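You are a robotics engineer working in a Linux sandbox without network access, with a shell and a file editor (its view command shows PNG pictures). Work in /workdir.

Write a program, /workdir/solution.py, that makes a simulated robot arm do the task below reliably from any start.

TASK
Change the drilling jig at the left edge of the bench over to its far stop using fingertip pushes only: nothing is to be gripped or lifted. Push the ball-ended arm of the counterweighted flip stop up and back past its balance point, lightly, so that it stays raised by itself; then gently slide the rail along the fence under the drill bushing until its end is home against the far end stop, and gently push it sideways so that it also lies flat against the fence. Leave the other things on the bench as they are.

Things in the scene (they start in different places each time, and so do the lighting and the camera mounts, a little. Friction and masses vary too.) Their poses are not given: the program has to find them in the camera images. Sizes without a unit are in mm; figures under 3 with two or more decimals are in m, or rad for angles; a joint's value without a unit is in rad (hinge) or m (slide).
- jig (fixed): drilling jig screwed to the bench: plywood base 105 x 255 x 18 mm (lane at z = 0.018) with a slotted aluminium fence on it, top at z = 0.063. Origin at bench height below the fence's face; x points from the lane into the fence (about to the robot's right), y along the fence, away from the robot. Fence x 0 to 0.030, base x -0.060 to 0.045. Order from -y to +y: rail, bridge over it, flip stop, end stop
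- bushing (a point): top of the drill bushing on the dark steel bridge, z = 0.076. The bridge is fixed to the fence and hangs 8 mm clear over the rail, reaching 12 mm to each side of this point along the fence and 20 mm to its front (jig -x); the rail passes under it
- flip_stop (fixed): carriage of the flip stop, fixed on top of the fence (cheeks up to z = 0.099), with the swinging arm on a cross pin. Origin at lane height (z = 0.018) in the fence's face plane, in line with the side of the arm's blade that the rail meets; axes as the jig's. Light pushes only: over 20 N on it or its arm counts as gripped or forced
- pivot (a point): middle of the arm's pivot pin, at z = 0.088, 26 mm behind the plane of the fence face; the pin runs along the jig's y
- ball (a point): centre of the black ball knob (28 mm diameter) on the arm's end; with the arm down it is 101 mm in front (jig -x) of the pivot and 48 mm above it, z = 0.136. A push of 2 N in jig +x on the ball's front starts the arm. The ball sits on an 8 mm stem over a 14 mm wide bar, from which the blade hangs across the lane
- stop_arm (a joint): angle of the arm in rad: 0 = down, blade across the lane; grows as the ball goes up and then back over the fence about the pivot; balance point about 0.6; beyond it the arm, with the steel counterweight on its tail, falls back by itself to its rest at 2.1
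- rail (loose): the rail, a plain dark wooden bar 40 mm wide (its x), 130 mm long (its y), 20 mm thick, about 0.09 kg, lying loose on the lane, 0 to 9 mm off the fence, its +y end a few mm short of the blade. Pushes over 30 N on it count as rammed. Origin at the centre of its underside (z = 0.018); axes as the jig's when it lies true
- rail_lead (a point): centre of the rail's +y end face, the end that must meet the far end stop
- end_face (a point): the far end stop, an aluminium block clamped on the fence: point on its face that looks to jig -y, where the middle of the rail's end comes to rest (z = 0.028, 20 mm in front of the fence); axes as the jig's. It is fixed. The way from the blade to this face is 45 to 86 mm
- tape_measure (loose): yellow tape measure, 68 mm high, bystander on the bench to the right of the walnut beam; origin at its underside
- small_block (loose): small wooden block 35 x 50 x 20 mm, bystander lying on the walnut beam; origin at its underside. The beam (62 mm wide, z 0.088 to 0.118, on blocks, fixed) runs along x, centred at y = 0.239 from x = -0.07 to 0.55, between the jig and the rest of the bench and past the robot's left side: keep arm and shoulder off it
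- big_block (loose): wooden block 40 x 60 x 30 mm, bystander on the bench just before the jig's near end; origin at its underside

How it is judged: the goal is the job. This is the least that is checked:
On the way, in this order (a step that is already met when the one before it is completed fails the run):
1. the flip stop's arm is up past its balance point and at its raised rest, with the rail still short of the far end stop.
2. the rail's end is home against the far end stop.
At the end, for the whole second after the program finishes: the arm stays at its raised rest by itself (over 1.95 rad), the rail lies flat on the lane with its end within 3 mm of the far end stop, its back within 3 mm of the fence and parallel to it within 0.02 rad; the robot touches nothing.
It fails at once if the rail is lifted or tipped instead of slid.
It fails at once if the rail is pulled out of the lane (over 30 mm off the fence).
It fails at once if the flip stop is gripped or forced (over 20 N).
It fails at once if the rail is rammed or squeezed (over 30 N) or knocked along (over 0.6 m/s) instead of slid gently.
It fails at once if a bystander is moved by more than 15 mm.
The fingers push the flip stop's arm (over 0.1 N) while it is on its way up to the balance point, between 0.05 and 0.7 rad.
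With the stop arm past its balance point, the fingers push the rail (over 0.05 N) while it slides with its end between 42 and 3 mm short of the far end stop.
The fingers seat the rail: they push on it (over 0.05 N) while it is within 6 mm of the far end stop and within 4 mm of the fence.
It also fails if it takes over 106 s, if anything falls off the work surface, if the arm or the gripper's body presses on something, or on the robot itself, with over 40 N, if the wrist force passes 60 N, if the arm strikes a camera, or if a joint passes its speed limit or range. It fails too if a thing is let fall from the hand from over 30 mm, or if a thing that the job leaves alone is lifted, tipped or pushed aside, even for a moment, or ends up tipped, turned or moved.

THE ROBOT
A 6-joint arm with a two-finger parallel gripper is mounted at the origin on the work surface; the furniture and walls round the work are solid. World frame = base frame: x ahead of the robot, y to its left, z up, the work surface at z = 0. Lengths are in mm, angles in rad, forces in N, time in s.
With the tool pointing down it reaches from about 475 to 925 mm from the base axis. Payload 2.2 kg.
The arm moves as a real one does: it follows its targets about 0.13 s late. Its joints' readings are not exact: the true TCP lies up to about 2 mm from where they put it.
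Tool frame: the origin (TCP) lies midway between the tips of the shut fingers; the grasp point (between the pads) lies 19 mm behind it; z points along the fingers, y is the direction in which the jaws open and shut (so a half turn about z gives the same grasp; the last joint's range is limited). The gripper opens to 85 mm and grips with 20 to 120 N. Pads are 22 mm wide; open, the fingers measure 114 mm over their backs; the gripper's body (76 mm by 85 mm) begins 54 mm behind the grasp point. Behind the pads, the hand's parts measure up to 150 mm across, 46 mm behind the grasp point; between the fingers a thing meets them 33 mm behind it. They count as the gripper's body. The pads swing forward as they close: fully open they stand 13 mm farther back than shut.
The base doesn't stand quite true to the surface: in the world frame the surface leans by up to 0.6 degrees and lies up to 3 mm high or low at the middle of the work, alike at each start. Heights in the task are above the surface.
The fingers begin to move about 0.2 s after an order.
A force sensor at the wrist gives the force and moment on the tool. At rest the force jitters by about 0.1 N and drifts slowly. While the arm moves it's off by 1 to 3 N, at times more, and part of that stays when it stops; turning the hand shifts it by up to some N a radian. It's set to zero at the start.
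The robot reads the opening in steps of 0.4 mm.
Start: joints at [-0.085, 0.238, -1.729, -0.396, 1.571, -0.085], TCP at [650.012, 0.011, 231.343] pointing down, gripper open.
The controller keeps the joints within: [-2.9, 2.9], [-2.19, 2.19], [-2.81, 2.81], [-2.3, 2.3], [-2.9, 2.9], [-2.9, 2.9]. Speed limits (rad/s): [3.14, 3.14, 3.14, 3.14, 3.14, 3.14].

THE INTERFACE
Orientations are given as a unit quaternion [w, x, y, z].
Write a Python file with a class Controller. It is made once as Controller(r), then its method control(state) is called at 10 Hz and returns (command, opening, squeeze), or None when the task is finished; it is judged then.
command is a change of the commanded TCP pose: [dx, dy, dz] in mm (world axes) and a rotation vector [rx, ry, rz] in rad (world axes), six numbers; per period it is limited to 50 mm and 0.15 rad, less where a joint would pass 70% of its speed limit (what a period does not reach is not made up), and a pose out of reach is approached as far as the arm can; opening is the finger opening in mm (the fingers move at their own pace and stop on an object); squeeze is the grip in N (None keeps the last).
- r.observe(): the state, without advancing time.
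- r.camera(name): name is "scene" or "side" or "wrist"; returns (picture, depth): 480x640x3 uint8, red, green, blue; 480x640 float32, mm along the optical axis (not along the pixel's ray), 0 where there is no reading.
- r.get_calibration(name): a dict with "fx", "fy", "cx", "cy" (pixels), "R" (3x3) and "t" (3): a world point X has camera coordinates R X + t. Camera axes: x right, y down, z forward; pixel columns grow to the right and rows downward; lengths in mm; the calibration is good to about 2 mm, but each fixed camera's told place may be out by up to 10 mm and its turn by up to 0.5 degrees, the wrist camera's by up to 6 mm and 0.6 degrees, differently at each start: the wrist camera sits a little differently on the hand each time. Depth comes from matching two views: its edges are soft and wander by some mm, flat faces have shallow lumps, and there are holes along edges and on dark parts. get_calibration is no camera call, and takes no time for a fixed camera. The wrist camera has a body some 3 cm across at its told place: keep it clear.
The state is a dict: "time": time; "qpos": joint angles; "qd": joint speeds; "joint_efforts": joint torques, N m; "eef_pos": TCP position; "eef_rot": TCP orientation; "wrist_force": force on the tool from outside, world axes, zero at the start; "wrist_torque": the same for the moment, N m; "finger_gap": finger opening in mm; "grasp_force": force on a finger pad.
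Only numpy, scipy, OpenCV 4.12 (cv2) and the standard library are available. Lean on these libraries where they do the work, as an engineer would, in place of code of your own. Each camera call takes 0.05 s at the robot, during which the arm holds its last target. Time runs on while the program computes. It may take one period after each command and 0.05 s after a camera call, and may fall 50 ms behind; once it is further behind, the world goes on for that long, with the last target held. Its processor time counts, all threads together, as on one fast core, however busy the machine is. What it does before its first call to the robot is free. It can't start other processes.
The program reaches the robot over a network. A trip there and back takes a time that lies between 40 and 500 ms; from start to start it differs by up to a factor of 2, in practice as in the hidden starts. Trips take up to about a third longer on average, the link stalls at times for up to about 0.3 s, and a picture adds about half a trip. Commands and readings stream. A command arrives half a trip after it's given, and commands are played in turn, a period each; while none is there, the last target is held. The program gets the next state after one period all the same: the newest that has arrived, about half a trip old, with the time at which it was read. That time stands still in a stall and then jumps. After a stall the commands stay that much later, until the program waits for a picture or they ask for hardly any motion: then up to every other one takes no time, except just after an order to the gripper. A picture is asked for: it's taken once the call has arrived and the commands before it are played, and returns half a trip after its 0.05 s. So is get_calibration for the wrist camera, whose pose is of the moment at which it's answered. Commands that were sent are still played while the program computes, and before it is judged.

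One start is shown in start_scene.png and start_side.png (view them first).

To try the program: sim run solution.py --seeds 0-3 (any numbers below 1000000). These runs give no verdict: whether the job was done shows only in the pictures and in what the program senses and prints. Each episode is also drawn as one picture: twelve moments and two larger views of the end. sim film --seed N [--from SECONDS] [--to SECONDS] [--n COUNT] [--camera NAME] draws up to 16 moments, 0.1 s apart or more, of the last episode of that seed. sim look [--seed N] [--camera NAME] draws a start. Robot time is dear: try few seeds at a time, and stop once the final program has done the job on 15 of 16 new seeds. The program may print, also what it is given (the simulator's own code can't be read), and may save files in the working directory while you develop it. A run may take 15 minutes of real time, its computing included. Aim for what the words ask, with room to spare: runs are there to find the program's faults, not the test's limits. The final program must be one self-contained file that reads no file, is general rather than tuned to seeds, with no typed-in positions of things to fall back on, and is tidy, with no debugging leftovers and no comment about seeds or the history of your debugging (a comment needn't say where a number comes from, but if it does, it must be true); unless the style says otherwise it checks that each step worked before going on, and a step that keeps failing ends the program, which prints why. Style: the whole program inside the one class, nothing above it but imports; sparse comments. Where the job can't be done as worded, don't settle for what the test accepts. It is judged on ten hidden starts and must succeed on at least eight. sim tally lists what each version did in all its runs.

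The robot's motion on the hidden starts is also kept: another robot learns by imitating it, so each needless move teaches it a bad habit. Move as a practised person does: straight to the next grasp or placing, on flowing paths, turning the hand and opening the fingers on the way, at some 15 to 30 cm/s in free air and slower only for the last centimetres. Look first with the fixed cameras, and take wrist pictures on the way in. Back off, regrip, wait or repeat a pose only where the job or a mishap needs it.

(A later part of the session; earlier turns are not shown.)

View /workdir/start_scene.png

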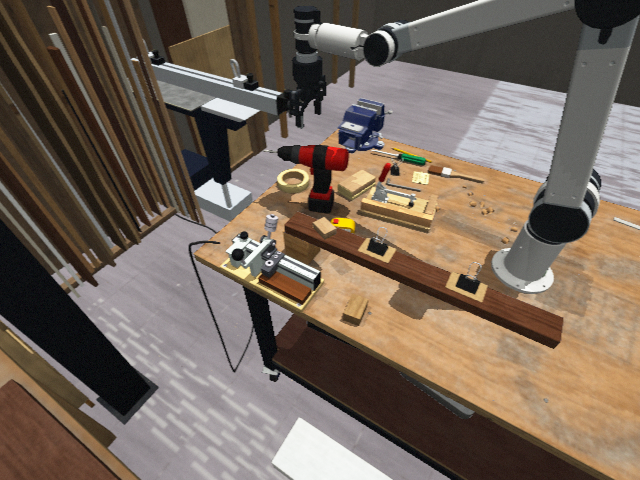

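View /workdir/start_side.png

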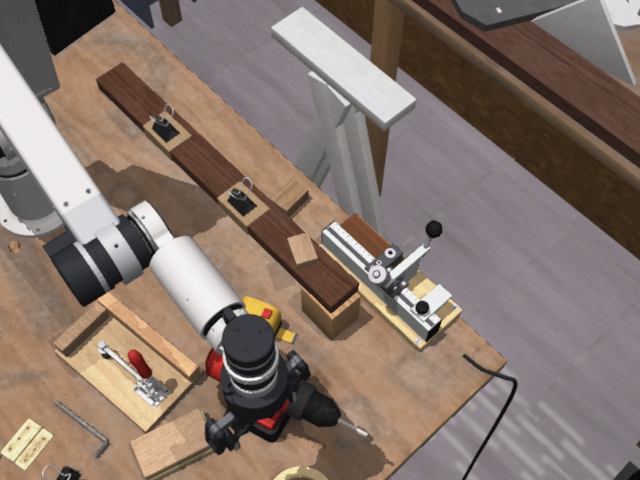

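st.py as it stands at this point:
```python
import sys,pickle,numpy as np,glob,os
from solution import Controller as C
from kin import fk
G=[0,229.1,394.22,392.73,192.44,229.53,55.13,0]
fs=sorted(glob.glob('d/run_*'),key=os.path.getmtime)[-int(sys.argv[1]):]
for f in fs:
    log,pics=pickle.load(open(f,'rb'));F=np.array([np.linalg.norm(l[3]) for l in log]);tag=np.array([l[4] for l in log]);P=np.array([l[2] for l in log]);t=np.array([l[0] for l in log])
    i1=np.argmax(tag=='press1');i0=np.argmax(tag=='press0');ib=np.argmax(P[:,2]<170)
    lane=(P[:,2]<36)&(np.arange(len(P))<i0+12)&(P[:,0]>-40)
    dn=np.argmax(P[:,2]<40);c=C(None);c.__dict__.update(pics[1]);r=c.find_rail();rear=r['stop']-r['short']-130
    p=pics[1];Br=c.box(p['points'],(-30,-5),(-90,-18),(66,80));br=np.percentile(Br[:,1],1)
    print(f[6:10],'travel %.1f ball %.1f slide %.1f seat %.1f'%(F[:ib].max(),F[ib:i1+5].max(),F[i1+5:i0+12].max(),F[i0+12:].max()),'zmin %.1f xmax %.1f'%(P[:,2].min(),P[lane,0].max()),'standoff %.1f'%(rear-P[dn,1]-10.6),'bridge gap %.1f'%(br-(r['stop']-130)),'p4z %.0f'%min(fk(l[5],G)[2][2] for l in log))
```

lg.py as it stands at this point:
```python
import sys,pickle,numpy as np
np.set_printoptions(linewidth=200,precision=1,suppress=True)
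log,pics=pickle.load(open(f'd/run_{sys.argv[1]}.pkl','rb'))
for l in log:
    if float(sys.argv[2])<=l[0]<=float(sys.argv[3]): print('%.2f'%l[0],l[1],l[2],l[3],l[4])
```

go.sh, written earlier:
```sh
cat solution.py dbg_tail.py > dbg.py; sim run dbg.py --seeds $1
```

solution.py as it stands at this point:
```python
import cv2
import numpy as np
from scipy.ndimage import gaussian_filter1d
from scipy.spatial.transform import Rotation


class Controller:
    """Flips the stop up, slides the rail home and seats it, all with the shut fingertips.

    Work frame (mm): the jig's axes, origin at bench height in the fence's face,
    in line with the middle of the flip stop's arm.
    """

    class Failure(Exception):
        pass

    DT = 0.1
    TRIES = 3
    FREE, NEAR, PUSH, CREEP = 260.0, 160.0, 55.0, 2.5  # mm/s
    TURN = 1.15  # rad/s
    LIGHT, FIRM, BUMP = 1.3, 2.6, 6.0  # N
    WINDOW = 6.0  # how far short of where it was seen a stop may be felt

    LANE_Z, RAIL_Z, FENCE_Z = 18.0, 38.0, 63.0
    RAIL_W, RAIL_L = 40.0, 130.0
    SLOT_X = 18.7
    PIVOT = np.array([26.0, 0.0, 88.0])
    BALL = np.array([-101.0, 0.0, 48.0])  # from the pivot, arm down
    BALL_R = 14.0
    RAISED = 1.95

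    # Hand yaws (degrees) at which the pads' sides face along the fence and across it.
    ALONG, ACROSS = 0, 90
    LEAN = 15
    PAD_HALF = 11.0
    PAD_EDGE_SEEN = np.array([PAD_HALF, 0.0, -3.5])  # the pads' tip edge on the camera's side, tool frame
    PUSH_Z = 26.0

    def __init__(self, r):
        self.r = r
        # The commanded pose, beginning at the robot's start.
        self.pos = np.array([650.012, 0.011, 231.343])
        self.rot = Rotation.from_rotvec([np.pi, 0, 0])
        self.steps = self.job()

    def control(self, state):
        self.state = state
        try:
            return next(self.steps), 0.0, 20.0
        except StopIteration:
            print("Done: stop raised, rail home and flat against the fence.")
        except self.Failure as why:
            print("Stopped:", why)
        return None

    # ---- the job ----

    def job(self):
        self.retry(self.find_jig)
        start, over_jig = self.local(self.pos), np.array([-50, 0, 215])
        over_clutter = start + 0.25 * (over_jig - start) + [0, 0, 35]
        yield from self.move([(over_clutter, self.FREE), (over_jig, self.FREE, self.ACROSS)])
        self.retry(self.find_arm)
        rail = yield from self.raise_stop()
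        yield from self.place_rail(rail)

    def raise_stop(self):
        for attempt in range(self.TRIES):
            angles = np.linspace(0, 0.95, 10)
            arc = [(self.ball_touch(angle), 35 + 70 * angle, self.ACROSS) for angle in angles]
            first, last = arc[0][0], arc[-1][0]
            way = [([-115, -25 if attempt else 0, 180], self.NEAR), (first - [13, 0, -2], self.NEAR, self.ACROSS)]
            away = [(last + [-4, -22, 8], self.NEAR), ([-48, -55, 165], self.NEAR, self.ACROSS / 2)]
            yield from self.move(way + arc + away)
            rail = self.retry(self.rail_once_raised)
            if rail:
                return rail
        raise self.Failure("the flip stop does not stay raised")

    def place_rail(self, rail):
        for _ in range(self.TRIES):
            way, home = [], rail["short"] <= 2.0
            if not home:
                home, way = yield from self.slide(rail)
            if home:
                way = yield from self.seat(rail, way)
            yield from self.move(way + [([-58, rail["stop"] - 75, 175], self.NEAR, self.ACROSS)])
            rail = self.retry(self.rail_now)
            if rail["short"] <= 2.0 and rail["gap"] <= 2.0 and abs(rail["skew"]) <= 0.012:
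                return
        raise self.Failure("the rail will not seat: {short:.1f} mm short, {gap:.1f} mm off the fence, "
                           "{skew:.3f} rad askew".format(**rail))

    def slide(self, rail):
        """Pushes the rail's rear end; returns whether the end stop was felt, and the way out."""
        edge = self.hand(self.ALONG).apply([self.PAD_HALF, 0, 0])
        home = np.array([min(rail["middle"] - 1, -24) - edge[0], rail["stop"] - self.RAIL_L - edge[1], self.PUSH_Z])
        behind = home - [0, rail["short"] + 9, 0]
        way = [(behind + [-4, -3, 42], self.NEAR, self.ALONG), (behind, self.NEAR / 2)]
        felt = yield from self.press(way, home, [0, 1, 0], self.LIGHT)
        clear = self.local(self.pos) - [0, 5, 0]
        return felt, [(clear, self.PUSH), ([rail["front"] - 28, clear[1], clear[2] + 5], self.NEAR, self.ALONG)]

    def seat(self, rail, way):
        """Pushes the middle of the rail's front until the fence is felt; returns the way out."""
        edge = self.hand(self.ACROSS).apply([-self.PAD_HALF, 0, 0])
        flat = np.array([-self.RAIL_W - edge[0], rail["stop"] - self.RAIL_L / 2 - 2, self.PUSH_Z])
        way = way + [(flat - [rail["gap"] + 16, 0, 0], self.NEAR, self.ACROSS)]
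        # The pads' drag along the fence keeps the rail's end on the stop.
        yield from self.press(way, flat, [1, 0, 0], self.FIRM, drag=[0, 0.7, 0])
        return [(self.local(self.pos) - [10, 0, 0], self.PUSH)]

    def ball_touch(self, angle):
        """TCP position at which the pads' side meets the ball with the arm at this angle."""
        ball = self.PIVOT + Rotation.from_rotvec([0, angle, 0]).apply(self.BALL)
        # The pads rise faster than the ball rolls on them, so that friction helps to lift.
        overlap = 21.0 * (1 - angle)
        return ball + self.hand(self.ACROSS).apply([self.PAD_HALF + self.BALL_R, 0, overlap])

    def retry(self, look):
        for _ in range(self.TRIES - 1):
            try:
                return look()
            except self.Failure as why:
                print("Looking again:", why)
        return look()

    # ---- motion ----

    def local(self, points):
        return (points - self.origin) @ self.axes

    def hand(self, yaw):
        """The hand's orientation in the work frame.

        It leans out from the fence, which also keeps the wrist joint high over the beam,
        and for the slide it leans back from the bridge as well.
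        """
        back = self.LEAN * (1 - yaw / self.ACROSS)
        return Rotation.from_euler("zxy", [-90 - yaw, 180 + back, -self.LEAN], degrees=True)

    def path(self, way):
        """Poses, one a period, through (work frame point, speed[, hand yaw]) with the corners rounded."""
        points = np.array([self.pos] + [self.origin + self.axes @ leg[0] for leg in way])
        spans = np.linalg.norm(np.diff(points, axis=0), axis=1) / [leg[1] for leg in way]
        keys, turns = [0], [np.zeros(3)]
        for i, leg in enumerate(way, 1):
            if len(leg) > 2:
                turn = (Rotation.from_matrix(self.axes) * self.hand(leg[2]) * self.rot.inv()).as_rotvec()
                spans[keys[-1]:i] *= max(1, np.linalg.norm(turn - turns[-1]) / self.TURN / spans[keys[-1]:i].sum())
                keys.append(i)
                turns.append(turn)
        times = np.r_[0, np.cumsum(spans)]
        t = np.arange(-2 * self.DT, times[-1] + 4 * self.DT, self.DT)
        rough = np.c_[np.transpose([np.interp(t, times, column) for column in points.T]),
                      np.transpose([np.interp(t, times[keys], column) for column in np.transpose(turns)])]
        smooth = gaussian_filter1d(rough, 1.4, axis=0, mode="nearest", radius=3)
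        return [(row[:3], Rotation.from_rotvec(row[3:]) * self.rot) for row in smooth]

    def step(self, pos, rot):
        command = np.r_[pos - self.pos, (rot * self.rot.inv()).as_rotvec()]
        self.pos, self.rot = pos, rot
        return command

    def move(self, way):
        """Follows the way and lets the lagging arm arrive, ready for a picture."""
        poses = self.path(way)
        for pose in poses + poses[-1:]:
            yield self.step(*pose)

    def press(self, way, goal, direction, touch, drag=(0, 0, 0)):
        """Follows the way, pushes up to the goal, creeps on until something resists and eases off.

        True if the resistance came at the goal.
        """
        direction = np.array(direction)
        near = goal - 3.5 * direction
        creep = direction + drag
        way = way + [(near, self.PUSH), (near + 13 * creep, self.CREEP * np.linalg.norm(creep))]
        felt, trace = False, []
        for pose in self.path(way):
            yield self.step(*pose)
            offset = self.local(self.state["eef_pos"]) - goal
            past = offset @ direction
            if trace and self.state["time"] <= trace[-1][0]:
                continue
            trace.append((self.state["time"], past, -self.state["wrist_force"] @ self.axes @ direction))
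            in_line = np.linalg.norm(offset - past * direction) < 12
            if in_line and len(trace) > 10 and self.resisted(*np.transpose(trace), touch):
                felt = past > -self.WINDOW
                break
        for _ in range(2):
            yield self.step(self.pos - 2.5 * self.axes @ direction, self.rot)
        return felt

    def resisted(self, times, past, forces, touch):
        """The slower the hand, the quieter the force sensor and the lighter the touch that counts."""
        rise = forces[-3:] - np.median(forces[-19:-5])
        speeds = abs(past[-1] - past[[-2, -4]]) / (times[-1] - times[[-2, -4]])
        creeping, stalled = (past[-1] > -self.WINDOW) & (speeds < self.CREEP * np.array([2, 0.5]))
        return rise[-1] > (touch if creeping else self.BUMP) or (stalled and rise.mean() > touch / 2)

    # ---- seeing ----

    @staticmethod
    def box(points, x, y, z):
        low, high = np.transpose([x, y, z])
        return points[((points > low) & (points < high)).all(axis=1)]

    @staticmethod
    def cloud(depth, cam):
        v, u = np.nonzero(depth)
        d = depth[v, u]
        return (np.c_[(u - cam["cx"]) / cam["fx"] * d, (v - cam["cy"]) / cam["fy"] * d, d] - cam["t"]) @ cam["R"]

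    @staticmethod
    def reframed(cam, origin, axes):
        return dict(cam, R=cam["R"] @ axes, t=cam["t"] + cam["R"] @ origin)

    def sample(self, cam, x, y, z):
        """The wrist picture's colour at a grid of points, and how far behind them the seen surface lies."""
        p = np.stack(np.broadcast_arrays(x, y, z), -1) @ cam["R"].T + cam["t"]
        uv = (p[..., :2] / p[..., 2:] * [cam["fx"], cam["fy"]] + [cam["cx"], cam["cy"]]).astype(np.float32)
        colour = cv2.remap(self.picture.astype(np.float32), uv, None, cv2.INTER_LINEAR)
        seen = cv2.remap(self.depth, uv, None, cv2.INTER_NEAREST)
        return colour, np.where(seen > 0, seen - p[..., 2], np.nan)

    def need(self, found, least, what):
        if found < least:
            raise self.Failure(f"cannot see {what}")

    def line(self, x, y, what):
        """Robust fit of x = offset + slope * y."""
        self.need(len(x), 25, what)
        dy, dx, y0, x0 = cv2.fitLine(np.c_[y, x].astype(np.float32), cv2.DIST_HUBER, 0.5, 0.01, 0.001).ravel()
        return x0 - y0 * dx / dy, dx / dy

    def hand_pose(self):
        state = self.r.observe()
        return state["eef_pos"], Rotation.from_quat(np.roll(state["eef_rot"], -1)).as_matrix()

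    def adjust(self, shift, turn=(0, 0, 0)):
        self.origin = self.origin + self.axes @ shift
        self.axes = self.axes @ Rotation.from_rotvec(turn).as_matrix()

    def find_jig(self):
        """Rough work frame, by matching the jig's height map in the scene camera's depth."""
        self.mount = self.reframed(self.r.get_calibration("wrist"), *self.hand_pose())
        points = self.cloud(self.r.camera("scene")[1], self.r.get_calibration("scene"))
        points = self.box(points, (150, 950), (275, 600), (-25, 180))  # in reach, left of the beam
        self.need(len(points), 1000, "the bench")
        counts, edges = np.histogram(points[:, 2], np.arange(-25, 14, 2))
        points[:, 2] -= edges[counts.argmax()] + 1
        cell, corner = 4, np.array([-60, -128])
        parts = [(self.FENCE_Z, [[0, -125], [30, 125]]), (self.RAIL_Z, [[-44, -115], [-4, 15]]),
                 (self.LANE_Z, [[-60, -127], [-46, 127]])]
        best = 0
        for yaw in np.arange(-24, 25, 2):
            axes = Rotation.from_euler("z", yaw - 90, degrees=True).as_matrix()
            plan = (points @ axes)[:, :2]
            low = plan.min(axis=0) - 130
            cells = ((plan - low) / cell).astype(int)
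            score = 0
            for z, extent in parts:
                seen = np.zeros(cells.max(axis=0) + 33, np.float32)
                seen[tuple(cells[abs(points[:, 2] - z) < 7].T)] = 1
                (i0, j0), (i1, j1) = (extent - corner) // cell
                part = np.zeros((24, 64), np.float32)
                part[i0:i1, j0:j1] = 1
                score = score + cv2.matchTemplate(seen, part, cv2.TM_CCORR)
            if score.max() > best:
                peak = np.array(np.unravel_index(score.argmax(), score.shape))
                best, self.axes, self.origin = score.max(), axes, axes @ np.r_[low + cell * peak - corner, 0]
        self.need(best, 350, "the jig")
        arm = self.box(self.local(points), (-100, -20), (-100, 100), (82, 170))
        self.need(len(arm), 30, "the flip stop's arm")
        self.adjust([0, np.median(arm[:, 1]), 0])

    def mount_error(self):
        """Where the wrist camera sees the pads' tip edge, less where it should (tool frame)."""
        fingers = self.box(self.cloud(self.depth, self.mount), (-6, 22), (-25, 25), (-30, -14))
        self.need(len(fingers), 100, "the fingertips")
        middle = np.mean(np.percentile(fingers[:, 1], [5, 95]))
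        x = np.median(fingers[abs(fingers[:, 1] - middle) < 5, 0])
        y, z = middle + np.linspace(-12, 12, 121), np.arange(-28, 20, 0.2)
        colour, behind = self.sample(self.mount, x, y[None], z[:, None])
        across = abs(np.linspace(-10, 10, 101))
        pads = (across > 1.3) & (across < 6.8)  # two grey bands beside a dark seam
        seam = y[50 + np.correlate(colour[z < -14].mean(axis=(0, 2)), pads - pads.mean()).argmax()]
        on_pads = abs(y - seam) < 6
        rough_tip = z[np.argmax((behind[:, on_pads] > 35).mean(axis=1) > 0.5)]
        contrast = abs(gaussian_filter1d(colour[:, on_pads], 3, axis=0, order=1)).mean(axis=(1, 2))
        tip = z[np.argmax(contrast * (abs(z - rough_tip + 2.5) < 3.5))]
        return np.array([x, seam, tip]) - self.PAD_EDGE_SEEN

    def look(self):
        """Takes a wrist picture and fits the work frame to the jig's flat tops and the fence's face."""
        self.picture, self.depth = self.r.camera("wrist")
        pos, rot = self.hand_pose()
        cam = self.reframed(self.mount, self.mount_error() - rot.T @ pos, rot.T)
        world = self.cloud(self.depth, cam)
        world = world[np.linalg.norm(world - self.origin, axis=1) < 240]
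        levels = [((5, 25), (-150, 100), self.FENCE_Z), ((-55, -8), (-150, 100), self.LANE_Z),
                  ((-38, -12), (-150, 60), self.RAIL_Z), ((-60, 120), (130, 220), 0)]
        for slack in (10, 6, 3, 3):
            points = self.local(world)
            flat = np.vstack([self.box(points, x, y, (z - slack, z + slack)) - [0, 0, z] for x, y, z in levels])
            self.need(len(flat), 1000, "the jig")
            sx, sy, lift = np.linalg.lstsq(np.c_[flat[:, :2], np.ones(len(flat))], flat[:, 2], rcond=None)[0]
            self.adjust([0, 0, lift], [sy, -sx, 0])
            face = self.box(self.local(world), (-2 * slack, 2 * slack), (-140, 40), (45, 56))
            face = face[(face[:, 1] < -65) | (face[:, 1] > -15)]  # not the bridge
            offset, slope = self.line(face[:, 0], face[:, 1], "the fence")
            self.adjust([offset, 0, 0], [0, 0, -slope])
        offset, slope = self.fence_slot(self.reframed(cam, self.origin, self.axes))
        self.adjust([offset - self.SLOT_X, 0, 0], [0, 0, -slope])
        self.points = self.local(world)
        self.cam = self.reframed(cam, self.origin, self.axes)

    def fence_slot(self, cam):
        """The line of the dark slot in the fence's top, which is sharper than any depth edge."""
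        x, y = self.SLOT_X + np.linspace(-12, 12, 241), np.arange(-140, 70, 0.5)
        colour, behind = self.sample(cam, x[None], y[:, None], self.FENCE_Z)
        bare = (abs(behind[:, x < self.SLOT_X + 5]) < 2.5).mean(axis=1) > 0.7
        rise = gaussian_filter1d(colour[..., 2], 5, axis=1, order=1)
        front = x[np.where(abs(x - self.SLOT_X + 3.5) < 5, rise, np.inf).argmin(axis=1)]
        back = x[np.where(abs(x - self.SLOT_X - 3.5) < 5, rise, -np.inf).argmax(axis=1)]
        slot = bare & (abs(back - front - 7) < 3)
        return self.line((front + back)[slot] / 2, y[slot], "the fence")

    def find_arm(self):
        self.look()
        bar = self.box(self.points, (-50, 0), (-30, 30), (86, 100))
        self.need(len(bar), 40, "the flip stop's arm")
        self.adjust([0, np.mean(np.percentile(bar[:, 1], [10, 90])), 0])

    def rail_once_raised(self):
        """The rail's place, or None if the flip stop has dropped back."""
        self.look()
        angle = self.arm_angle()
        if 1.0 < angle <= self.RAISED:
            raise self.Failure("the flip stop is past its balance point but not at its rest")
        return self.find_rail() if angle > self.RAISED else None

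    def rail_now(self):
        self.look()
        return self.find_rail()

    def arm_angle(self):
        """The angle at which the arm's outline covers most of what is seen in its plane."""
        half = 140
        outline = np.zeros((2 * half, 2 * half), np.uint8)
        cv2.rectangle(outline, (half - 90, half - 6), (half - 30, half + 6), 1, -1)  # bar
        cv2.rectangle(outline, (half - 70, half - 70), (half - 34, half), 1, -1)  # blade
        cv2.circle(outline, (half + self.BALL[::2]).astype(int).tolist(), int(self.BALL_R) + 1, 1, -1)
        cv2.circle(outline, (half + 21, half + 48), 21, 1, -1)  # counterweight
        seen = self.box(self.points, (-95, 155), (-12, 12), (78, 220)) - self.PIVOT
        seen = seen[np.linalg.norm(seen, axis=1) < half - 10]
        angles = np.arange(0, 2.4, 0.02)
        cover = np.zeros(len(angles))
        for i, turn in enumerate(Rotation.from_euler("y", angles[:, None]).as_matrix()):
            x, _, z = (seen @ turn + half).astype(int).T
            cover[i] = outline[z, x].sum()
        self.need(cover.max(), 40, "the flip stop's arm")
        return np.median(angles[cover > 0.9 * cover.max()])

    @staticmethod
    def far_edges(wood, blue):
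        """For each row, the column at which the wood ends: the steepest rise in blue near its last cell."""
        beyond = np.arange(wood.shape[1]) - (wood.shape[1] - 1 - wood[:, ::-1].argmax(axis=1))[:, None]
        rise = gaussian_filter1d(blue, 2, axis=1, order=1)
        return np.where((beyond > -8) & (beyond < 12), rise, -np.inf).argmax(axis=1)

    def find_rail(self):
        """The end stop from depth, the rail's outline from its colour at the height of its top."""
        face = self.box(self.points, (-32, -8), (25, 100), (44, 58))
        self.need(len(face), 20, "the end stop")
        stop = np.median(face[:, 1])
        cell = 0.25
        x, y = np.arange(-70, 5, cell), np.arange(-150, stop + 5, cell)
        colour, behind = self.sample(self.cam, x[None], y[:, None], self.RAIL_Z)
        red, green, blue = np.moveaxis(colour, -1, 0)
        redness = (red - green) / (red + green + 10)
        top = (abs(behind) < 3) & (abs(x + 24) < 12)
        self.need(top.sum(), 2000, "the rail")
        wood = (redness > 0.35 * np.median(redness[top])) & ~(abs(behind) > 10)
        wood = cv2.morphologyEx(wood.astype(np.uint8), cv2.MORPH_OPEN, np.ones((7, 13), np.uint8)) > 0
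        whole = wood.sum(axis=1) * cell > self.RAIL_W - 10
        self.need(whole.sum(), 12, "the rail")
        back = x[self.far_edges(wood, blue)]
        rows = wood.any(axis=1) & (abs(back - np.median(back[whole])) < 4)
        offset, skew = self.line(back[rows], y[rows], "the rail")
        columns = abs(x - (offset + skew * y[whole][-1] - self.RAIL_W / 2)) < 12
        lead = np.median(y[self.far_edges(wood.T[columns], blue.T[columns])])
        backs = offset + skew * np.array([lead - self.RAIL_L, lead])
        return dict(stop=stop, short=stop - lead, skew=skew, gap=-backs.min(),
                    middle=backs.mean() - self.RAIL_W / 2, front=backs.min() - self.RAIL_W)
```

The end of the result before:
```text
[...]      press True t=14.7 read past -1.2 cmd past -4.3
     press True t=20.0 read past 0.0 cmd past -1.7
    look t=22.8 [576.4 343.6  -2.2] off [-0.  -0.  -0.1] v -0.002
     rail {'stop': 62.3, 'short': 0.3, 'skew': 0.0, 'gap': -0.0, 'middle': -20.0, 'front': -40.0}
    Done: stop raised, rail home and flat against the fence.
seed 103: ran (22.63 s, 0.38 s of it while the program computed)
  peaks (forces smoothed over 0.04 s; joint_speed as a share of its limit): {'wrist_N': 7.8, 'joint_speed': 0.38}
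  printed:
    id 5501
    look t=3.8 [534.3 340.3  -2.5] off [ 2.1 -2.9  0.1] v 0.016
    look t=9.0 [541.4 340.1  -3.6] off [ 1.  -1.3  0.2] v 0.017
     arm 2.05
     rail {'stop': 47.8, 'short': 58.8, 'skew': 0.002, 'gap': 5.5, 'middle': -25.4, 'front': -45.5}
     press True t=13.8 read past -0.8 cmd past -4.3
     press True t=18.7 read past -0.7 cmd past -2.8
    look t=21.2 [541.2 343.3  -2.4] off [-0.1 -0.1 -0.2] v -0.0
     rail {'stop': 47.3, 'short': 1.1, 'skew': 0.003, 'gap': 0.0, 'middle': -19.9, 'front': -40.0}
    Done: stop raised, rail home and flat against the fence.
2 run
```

```bash
cd /workdir; python3 st.py 2; python3 lg.py 5222 5.0 9 | cut -c1-80; python3 lg.py 5222 15 21.3| cut -c1-80; sim film --seed 100 --from 5.2 --to 8.8 --n 12 --camera wrist; sim film --seed 103 --from 12 --to 20 --n 12 --camera side; python3 - <<'E'
import pickle,cv2,numpy as np
cv2.imwrite('a.png',np.vstack([np.hstack([p['picture'][...,::-1] for p in pickle.load(open(f'd/run_{i}.pkl','rb'))[1]]) for i in (5222,5501)]))
E
```

View /workdir/a.png

```text
5501 travel 4.0 ball 2.8 slide 3.1 seat 9.2 zmin 24.8 xmax -22.8 standoff 9.4 bridge gap 30.0 p4z 226
5222 travel 3.9 ball 4.3 slide 5.4 seat 8.6 zmin 24.5 xmax -20.5 standoff 10.6 bridge gap 16.9 p4z 233
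5.04 [-108.3    0.   129.5] [-65.7  -1.9 208.9] [-0.9  0.5 -0.1] go
5.17 [-105.9    0.   119.1] [-80.9  -1.3 199.6] [-2.3  1.3  0.3] go
5.28 [-103.     0.   113.2] [-91.1  -1.8 192.5] [0.1 0.1 0.6] go
5.32 [-99.8   0.  110.9] [-95.2  -1.6 189.6] [-1.3  0.1  0.8] go
5.47 [-96.8   0.  110.8] [-107.5   -1.2  173. ] [-0.7  0.6 -0.2] go
5.58 [-94.1  -0.  112.2] [-113.1   -0.7  160.8] [-0.7  0.7  0.6] go
5.68 [-91.9   0.  114.8] [-114.2   -1.9  146.4] [-0.8  1.  -0.6] go
5.78 [-90.1   0.  118.3] [-112.    -1.9  133.3] [-1.   0.9  0.3] go
5.88 [-88.2   0.  122.3] [-108.3   -1.5  121.3] [-2.7  1.1 -0.1] go
5.97 [-86.1   0.  126.6] [-104.5   -0.7  115.1] [-1.2  0.8  0.5] go
6.08 [-83.7   0.  131.1] [-99.4   0.9 110.9] [-1.5 -0.   0.3] go
6.12 [-81.    0.  135.7] [-97.1   1.4 109.2] [-0.6  0.3  1. ] go
6.26 [-78.    0.  140.4] [-95.6  -0.3 109.9] [-2.   1.4 -0.5] go
6.38 [-74.6   0.  145.3] [-94.6  -1.6 113.2] [-2.7 -0.2  1.2] go
6.44 [-70.8   0.  150.3] [-93.4  -1.4 116. ] [-3.8 -0.9  0.3] go
6.58 [-66.5   0.  155.4] [-90.4  -1.  121.9] [-3.3 -1.   1.1] go
6.63 [-61.7   0.  160.6] [-88.8  -0.7 124.5] [-4.1 -0.6  1.4] go
6.70 [-56.3   0.  165.8] [-86.9  -0.4 127.5] [-4.2  0.1  1.1] go
6.83 [-50.3   0.  170.9] [-82.7   0.2 133.3] [-3.  -0.4  0.6] go
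6.98 [-43.6  -0.  175.9] [-77.7   0.5 139.8] [-2.7  0.7  1.1] go
7.08 [-36.4  -0.2 180.7] [-74.2   0.5 144.3] [-1.1  1.3 -1.2] go
7.18 [-29.5  -1.4 185.3] [-70.3   0.5 149.2] [-1.2  0.6  0.1] go
7.27 [-24.3  -4.6 189.3] [-66.8   0.7 153.5] [-0.9  1.2  0.4] go
7.38 [-22.1 -10.4 192.2] [-61.6   1.  159.3] [-1.3  1.1 -0.5] go
7.47 [-23.1 -17.9 193. ] [-56.    1.3 164.5] [-2.4  0.7 -0.1] go
7.58 [-26.4 -25.8 190.8] [-49.6   1.7 169.7] [-0.8  1.6  0.1] go
7.66 [-31.1 -33.4 186. ] [-43.7   2.1 174. ] [-0.8  0.3  0.1] go
7.77 [-36.3 -40.3 179.9] [-37.1   1.1 179.3] [-0.7  0.9 -0.1] go
7.88 [-41.1 -46.3 173.8] [-30.2  -0.8 184.2] [0.  1.5 0.8] go
7.95 [-44.7 -50.9 169.1] [-26.   -3.4 186.9] [-1.2  1.6  1.2] go
8.07 [-46.9 -53.6 166.4] [-21.5  -8.8 191.1] [0.6 1.  0.3] go
8.18 [-47.8 -54.7 165.3] [-21.5 -15.9 192.4] [-0.4  0.3  0.7] go
8.28 [-48. -55. 165.] [-24.3 -23.5 190.8] [-0.1  1.3  1.5] go
8.38 [-48. -55. 165.] [-28.2 -30.5 187. ] [1.6 1.3 0.3] go
8.47 [-48. -55. 165.] [-33.1 -37.7 181.2] [-0.2  2.2  0.5] go
8.58 [-46.3 -55.4 165.6] [-36.5 -44.7 176.9] [-1.3  0.7 -0.5] press1
15.00 [-33.1 -84.3  27. ] [-25.8 -78.1  25.9] [ 0.  -3.   1.6] press0
15.10 [-43.1 -85.2  28. ] [-25.6 -78.   25.9] [-0.2 -4.6  2.7] press0
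15.18 [-54.6 -84.8  29.1] [-25.6 -78.   25.9] [-0.5 -4.5  2.7] press0
15.26 [-64.  -82.7  30. ] [-24.5 -78.4  25.3] [ 0.6 -0.1  0. ] press0
15.35 [-69.3 -78.7  30.3] [-22.4 -78.6  24.7] [-0.2 -0.3  0.5] press0
15.45 [-71.1 -73.4  30.2] [-20.5 -77.9  24.8] [ 0.6 -1.5 -0.2] press0
15.59 [-71.5 -67.6  29.9] [-23.7 -81.1  25.1] [0.5 0.2 0.3] press0
15.68 [-71.4 -61.6  29.5] [-28.4 -83.3  26. ] [ 0.6 -0.4 -0. ] press0
15.80 [-71.3 -55.6  29.2] [-41.2 -84.1  29.6] [ 0.9 -0.6 -0.2] press0
15.88 [-71.2 -49.6  28.8] [-49.9 -84.4  30.3] [-0.7 -0.1  0.6] press0
15.99 [-71.1 -43.6  28.4] [-63.  -84.4  30.8] [ 0.2 -0.1  0.4] press0
16.10 [-71.  -37.5  28.1] [-71.8 -83.   31.1] [0.1 0.7 0.1] press0
16.18 [-70.9 -31.5  27.7] [-74.5 -79.2  31.1] [-0.   0.5  0.3] press0
16.27 [-70.8 -25.5  27.3] [-76.  -74.6  30.9] [-0.6 -0.8  0.8] press0
16.39 [-70.6 -19.6  27. ] [-76.1 -67.6  30.4] [-0.9  0.2  0.4] press0
16.49 [-70.2 -13.9  26.6] [-75.5 -61.   30.1] [-1.4  0.2  1. ] press0
16.58 [-69.1  -9.1  26.4] [-74.4 -54.5  29.7] [-1.   0.6  0.9] press0
16.64 [-66.7  -5.7  26.2] [-73.3 -50.   29.5] [-1.1  2.2  1.2] press0
16.80 [-63.1  -3.9  26. ] [-72.7 -40.   28.9] [ 0.4  1.5 -1.1] press0
16.88 [-59.2  -3.3  26. ] [-72.5 -35.4  28.6] [-1.  -0.8 -0.3] press0
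17.00 [-56.2  -3.1  26. ] [-72.4 -27.9  28.2] [-1.7  1.3  1.4] press0
17.10 [-54.4  -3.   26. ] [-72.2 -22.   27.8] [-0.7 -0.7  1.2] press0
17.20 [-53.6  -2.8  26. ] [-71.8 -16.3  27.5] [-1.   1.4  0.3] press0
17.25 [-53.3  -2.6  26. ] [-71.4 -13.7  27.4] [-2.1  2.3 -0.5] press0
17.38 [-53.   -2.4  26. ] [-69.   -8.4  27.1] [-0.2  0.5  0.5] press0
17.43 [-52.8  -2.3  26. ] [-67.5  -7.1  27. ] [-0.6  0.5  0. ] press0
17.53 [-52.5  -2.1  26. ] [-64.3  -5.5  26.5] [-0.7  1.   0.2] press0
17.68 [-52.3  -1.9  26. ] [-59.4  -3.5  25.4] [-0.9  1.6  0.7] press0
17.76 [-52.   -1.7  26. ] [-56.4  -3.8  24.5] [-1.6  0.5  0.7] press0
17.89 [-51.8  -1.6  26. ] [-54.4  -3.3  25. ] [-1.8  0.5 -0.2] press0
18.00 [-51.5  -1.4  26. ] [-53.6  -2.9  25.5] [-2.   0.2  0.1] press0
18.10 [-51.3  -1.2  26. ] [-53.2  -2.6  25.7] [-1.9  0.6  0.1] press0
18.18 [-51.  -1.  26.] [-53.   -2.4  25.9] [-1.7  0.3 -0. ] press0
18.27 [-50.8  -0.9  26. ] [-52.7  -2.2  25.9] [-1.4  0.2 -0. ] press0
18.38 [-50.5  -0.7  26. ] [-52.4  -2.   26. ] [-1.6  0.4 -0.3] press0
18.49 [-50.3  -0.5  26. ] [-52.1  -1.8  26. ] [-1.4  0.5 -0.1] press0
18.57 [-50.   -0.3  26. ] [-51.9  -1.7  26. ] [-1.6  0.5  0. ] press0
18.63 [-49.8  -0.2  26. ] [-51.8  -1.5  26. ] [-1.6  0.6  0.1] press0
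18.78 [-49.5   0.   26. ] [-51.4  -1.3  26. ] [-1.6  0.2  0.1] press0
18.88 [-49.3   0.2  26. ] [-51.1  -1.1  26. ] [-1.6  0.4 -0. ] press0
18.95 [-49.    0.4  26. ] [-51.  -1.  26.] [-1.6  0.2  0. ] press0
19.10 [-48.8   0.5  26. ] [-50.9  -1.   26. ] [-1.5  0.5  0.1] press0
19.19 [-48.5   0.7  26. ] [-50.9  -1.   26. ] [-2.2  0.5  0.1] press0
19.28 [-48.3   0.9  26. ] [-50.9  -1.   26. ] [-1.9  0.6 -0.1] press0
19.39 [-48.    1.1  26. ] [-50.9  -1.   26. ] [-1.9  0.9 -0.2] press0
19.49 [-47.8   1.2  26. ] [-50.9  -1.   26. ] [-1.9  0.6 -0.2] press0
19.59 [-47.5   1.4  26. ] [-50.9  -1.   26. ] [-2.2  0.9 -0.4] press0
19.68 [-47.3   1.6  26. ] [-50.8  -1.   26. ] [-2.6  0.8 -0.3] press0
19.78 [-49.8   1.6  26. ] [-50.7  -0.9  26. ] [-4.4 -0.1 -0.3] press0
19.90 [-52.3   1.6  26. ] [-50.6  -0.9  26.1] [-5.9 -1.4 -0.6] press0
19.98 [-52.5   1.6  26. ] [-50.6  -0.8  26.1] [-6.8 -1.9 -0.2] go
20.08 [-53.2   1.6  26.1] [-50.6  -0.8  26.1] [-7.4 -2.3 -0.4] go
20.18 [-54.8   1.5  26.8] [-50.6  -0.8  26.1] [-7.8 -2.5 -0.6] go
20.27 [-57.3   1.3  29.6] [-50.6  -0.8  26.1] [-8.1 -2.4 -0.7] go
20.39 [-59.7   0.7  36.1] [-50.6  -0.8  26.1] [-8.1 -2.6 -0.6] go
20.46 [-60.9  -0.2  47. ] [-50.6  -0.8  26.1] [-8.2 -2.8 -0.6] go
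20.57 [-61.2  -1.4  61.1] [-50.8  -0.2  26.6] [-3.8 -0.9 -0.7] go
20.65 [-60.8  -2.8  76.7] [-51.    1.2  27.5] [-1.4  0.7  0.2] go
20.78 [-60.4  -4.1  92.6] [-50.9   2.9  27.5] [-2.3  0.2  0.1] go
20.90 [-59.9  -5.5 108.6] [-51.2   4.   27.7] [-1.9  0.  -0.6] go
20.96 [-59.5  -6.9 124.5] [-51.3   4.9  28.6] [-1.9  0.2  0. ] go
21.05 [-59.   -8.2 140.1] [-53.8   3.5  30.1] [-1.6  0.5 -0.5] go
21.20 [-58.6  -9.4 154.2] [-58.4   0.2  42.9] [-0.7  0.  -0.3] go
21.27 [-58.3 -10.3 165. ] [-59.9  -0.7  53.8] [-0.2  1.1 -0.8] go
picture: /workdir/pics/part_1_100.png
picture: /workdir/pics/part_2_103.png
```

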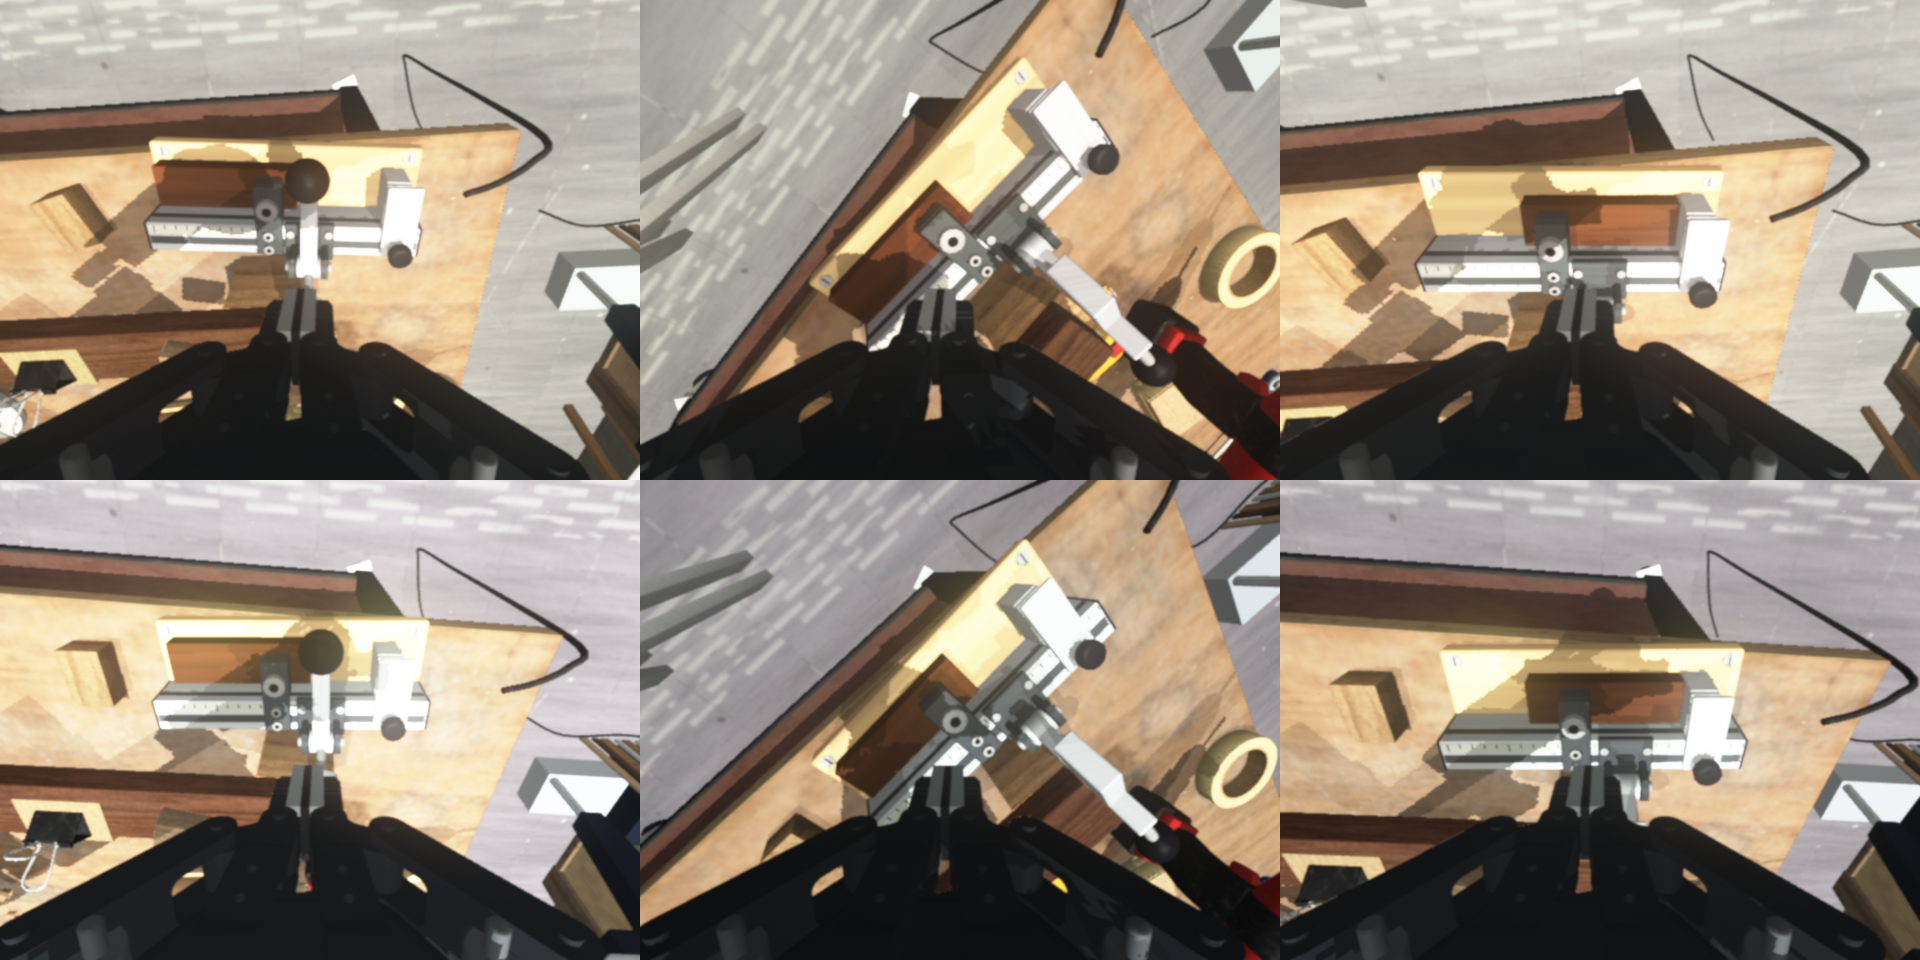

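View /workdir/pics/part_1_100.png

View /workdir/pics/part_2_103.png

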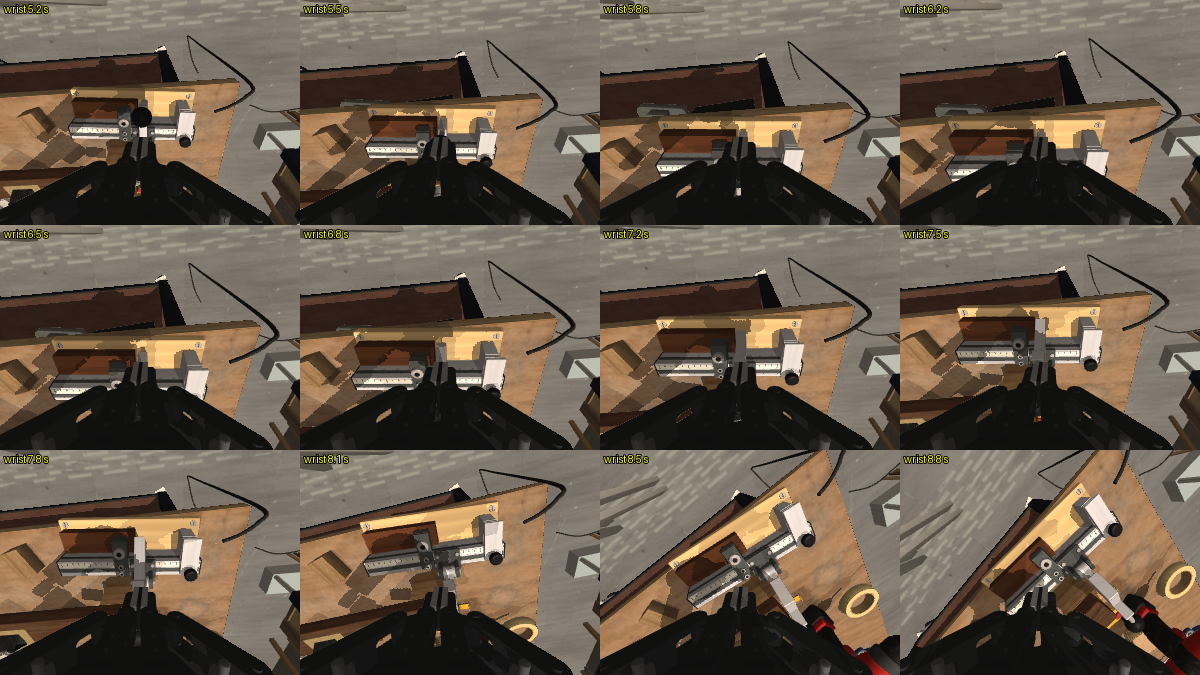

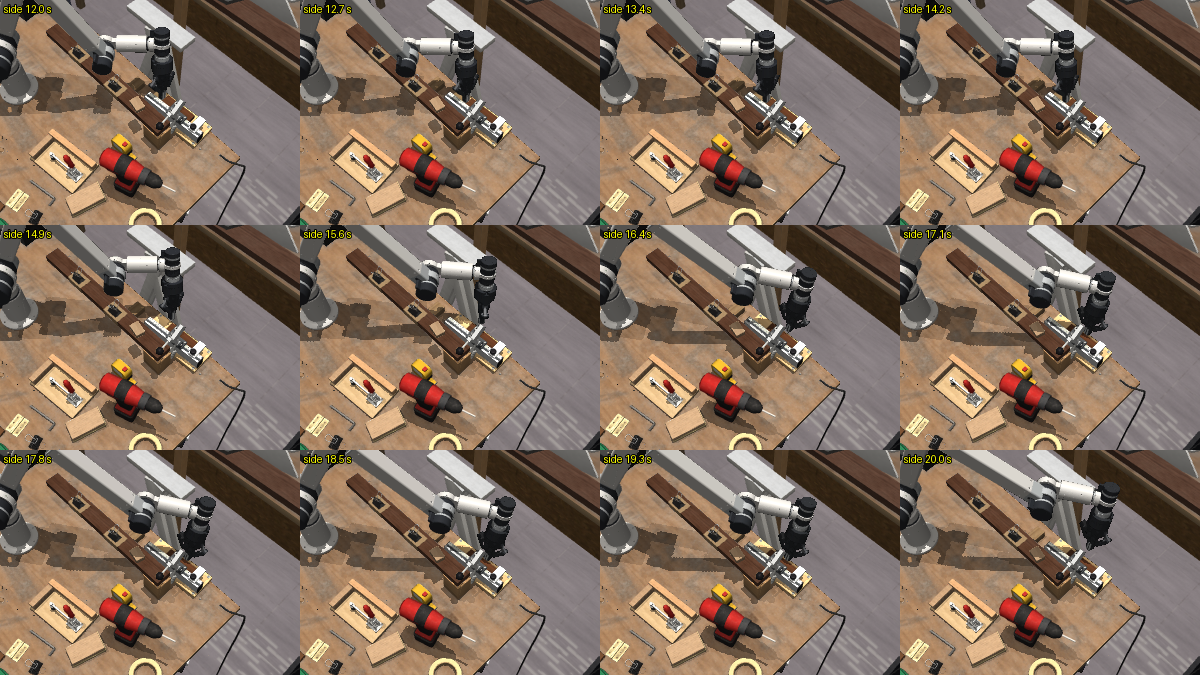

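```bash
cd /workdir; python3 - <<'E'
s=open('solution.py').read()
s=s.replace('''        for _ in range(2):
            yield self.step(self.pos - 2.5 * self.axes @ direction, self.rot)
''','''        # The base joint's slack takes up the push, so swinging back about it lets go without rubbing.
        swing = np.cross([0, 0, 1], self.pos)
        swing /= swing @ self.axes @ direction
        for _ in range(2):
            yield self.step(self.pos - 2.7 * swing, self.rot)
''')
s=s.replace("self.local(self.pos) - [0, 5, 0]","self.local(self.pos) - [0, 4, 0]")
open('solution.py','w').write(s)
E
cat solution.py dbg_tail.py > fault.py; cat >> fault.py <<'E'
B2=Controller
class Controller(B2):
    n=0;k=0
    def ball_touch(s,a):
        s.n+=1
        return super().ball_touch(a)-([0,0,0] if s.n>10 else [45*a,0,0]) if a<.3 or s.n>10 else super().ball_touch(.2)+[-15,0,60*a]
    def seat(s,rail,way):
        s.k+=1
        if s.k==1: return way
        return (yield from super().seat(rail,way))
    def slide(s,rail):
        if s.k==0:
            s.j=getattr(s,'j',0)+1
            if s.j==1: rail=dict(rail,stop=rail['stop']-25,short=rail['short']-25)
        return (yield from super().slide(rail))
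E
sim run fault.py --seeds 106; python3 st.py 1; sh go.sh 107-108 | grep -v drawn; python3 st.py 2
```

```text
seed 106: ran (48.98 s, 0.62 s of it while the program computed)
  peaks (forces smoothed over 0.04 s; joint_speed as a share of its limit): {'wrist_N': 6.93, 'joint_speed': 0.39}
  printed:
    id 5291
    look t=3.9 [ 5.860e+02  3.353e+02 -5.000e-01] off [ 1.8 -2.6  0.2] v 0.026
    look t=8.7 [581.9 337.5  -4. ] off [0.1 0.2 0.3] v -0.002
     arm 0.04
    look t=13.9 [581.9 335.5  -3.9] off [ 0.8 -1.2  0.3] v 0.013
     arm 2.05
     rail {'stop': 54.6, 'short': 71.8, 'skew': 0.003, 'gap': 0.7, 'middle': -20.6, 'front': -40.7}
     press False t=22.4 read past 9.4 cmd past 4.1
    look t=25.5 [582.  338.2   0.6] off [-0.2  0.1 -0.1] v -0.007
     rail {'stop': 53.1, 'short': 16.3, 'skew': 0.011, 'gap': 1.5, 'middle': -20.8, 'front': -41.5}
     press True t=30.9 read past 1.1 cmd past -2.4
    look t=34.0 [582.  338.3   1.3] off [-0.2  0.1 -0.1] v -0.006
     rail {'stop': 53.3, 'short': 2.1, 'skew': 0.044, 'gap': 5.6, 'middle': -22.8, 'front': -45.6}
     press True t=38.9 read past 0.5 cmd past -3.3
     press True t=44.9 read past 3.0 cmd past -0.3
    look t=47.5 [582.  338.6  -1.6] off [-0.1 -0.  -0.1] v -0.003
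     rail {'stop': 52.9, 'short': 1.4, 'skew': -0.001, 'gap': 0.1, 'middle': -20.0, 'front': -40.1}
    Done: stop raised, rail home and flat against the fence.
seed 106 drawn, picture: /workdir/pics/film_32_106.png
1 run
5291 travel 3.3 ball 3.4 slide 5.2 seat 7.0 zmin 24.3 xmax -20.8 standoff 6.2 bridge gap 2.8 p4z 229
seed 107: ran (24.82 s, 0.44 s of it while the program computed)
  peaks (forces smoothed over 0.04 s; joint_speed as a share of its limit): {'wrist_N': 7.9, 'joint_speed': 0.38}
  printed:
    id 5333
    look t=4.1 [575.7 347.3  -3.3] off [ 0.8 -1.1  0.1] v 0.009
    look t=9.4 [566.9 346.2  -5.3] off [ 0.6 -0.8  0.2] v 0.001
     arm 2.04
     rail {'stop': 44.9, 'short': 61.5, 'skew': -0.0, 'gap': 9.0, 'middle': -29.0, 'front': -49.0}
     press True t=14.7 read past -0.1 cmd past -3.7
     press True t=20.6 read past 1.6 cmd past -0.6
    look t=23.3 [566.8 347.8  -2.8] off [-0.1 -0.  -0.1] v 0.004
     rail {'stop': 42.8, 'short': 0.8, 'skew': -0.003, 'gap': 0.3, 'middle': -20.2, 'front': -40.3}
    Done: stop raised, rail home and flat against the fence.
seed 108: ran (22.83 s, 0.42 s of it while the program computed)
  peaks (forces smoothed over 0.04 s; joint_speed as a share of its limit): {'wrist_N': 7.47, 'joint_speed': 0.39}
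  printed:
    id 5325
    look t=3.6 [569.3 345.1  -3.1] off [ 2.2 -3.2  0.2] v 0.014
    look t=8.6 [580.9 343.9  -3.6] off [ 0.9 -1.3  0.3] v 0.021
     arm 2.04
     rail {'stop': 45.8, 'short': 63.0, 'skew': 0.0, 'gap': 5.8, 'middle': -25.8, 'front': -45.8}
     press True t=13.6 read past -1.0 cmd past -4.7
     press True t=18.9 read past 0.2 cmd past -2.0
    look t=21.4 [581.  346.8  -2.5] off [-0.1 -0.  -0.2] v 0.0
     rail {'stop': 44.1, 'short': 0.6, 'skew': -0.003, 'gap': 0.1, 'middle': -19.9, 'front': -40.1}
    Done: stop raised, rail home and flat against the fence.
2 run
5325 travel 4.4 ball 3.2 slide 4.1 seat 7.7 zmin 24.2 xmax -24.3 standoff 10.8 bridge gap 10.2 p4z 231
5333 travel 4.1 ball 3.9 slide 6.6 seat 8.8 zmin 24.5 xmax -27.0 standoff 9.5 bridge gap 8.7 p4z 225
```

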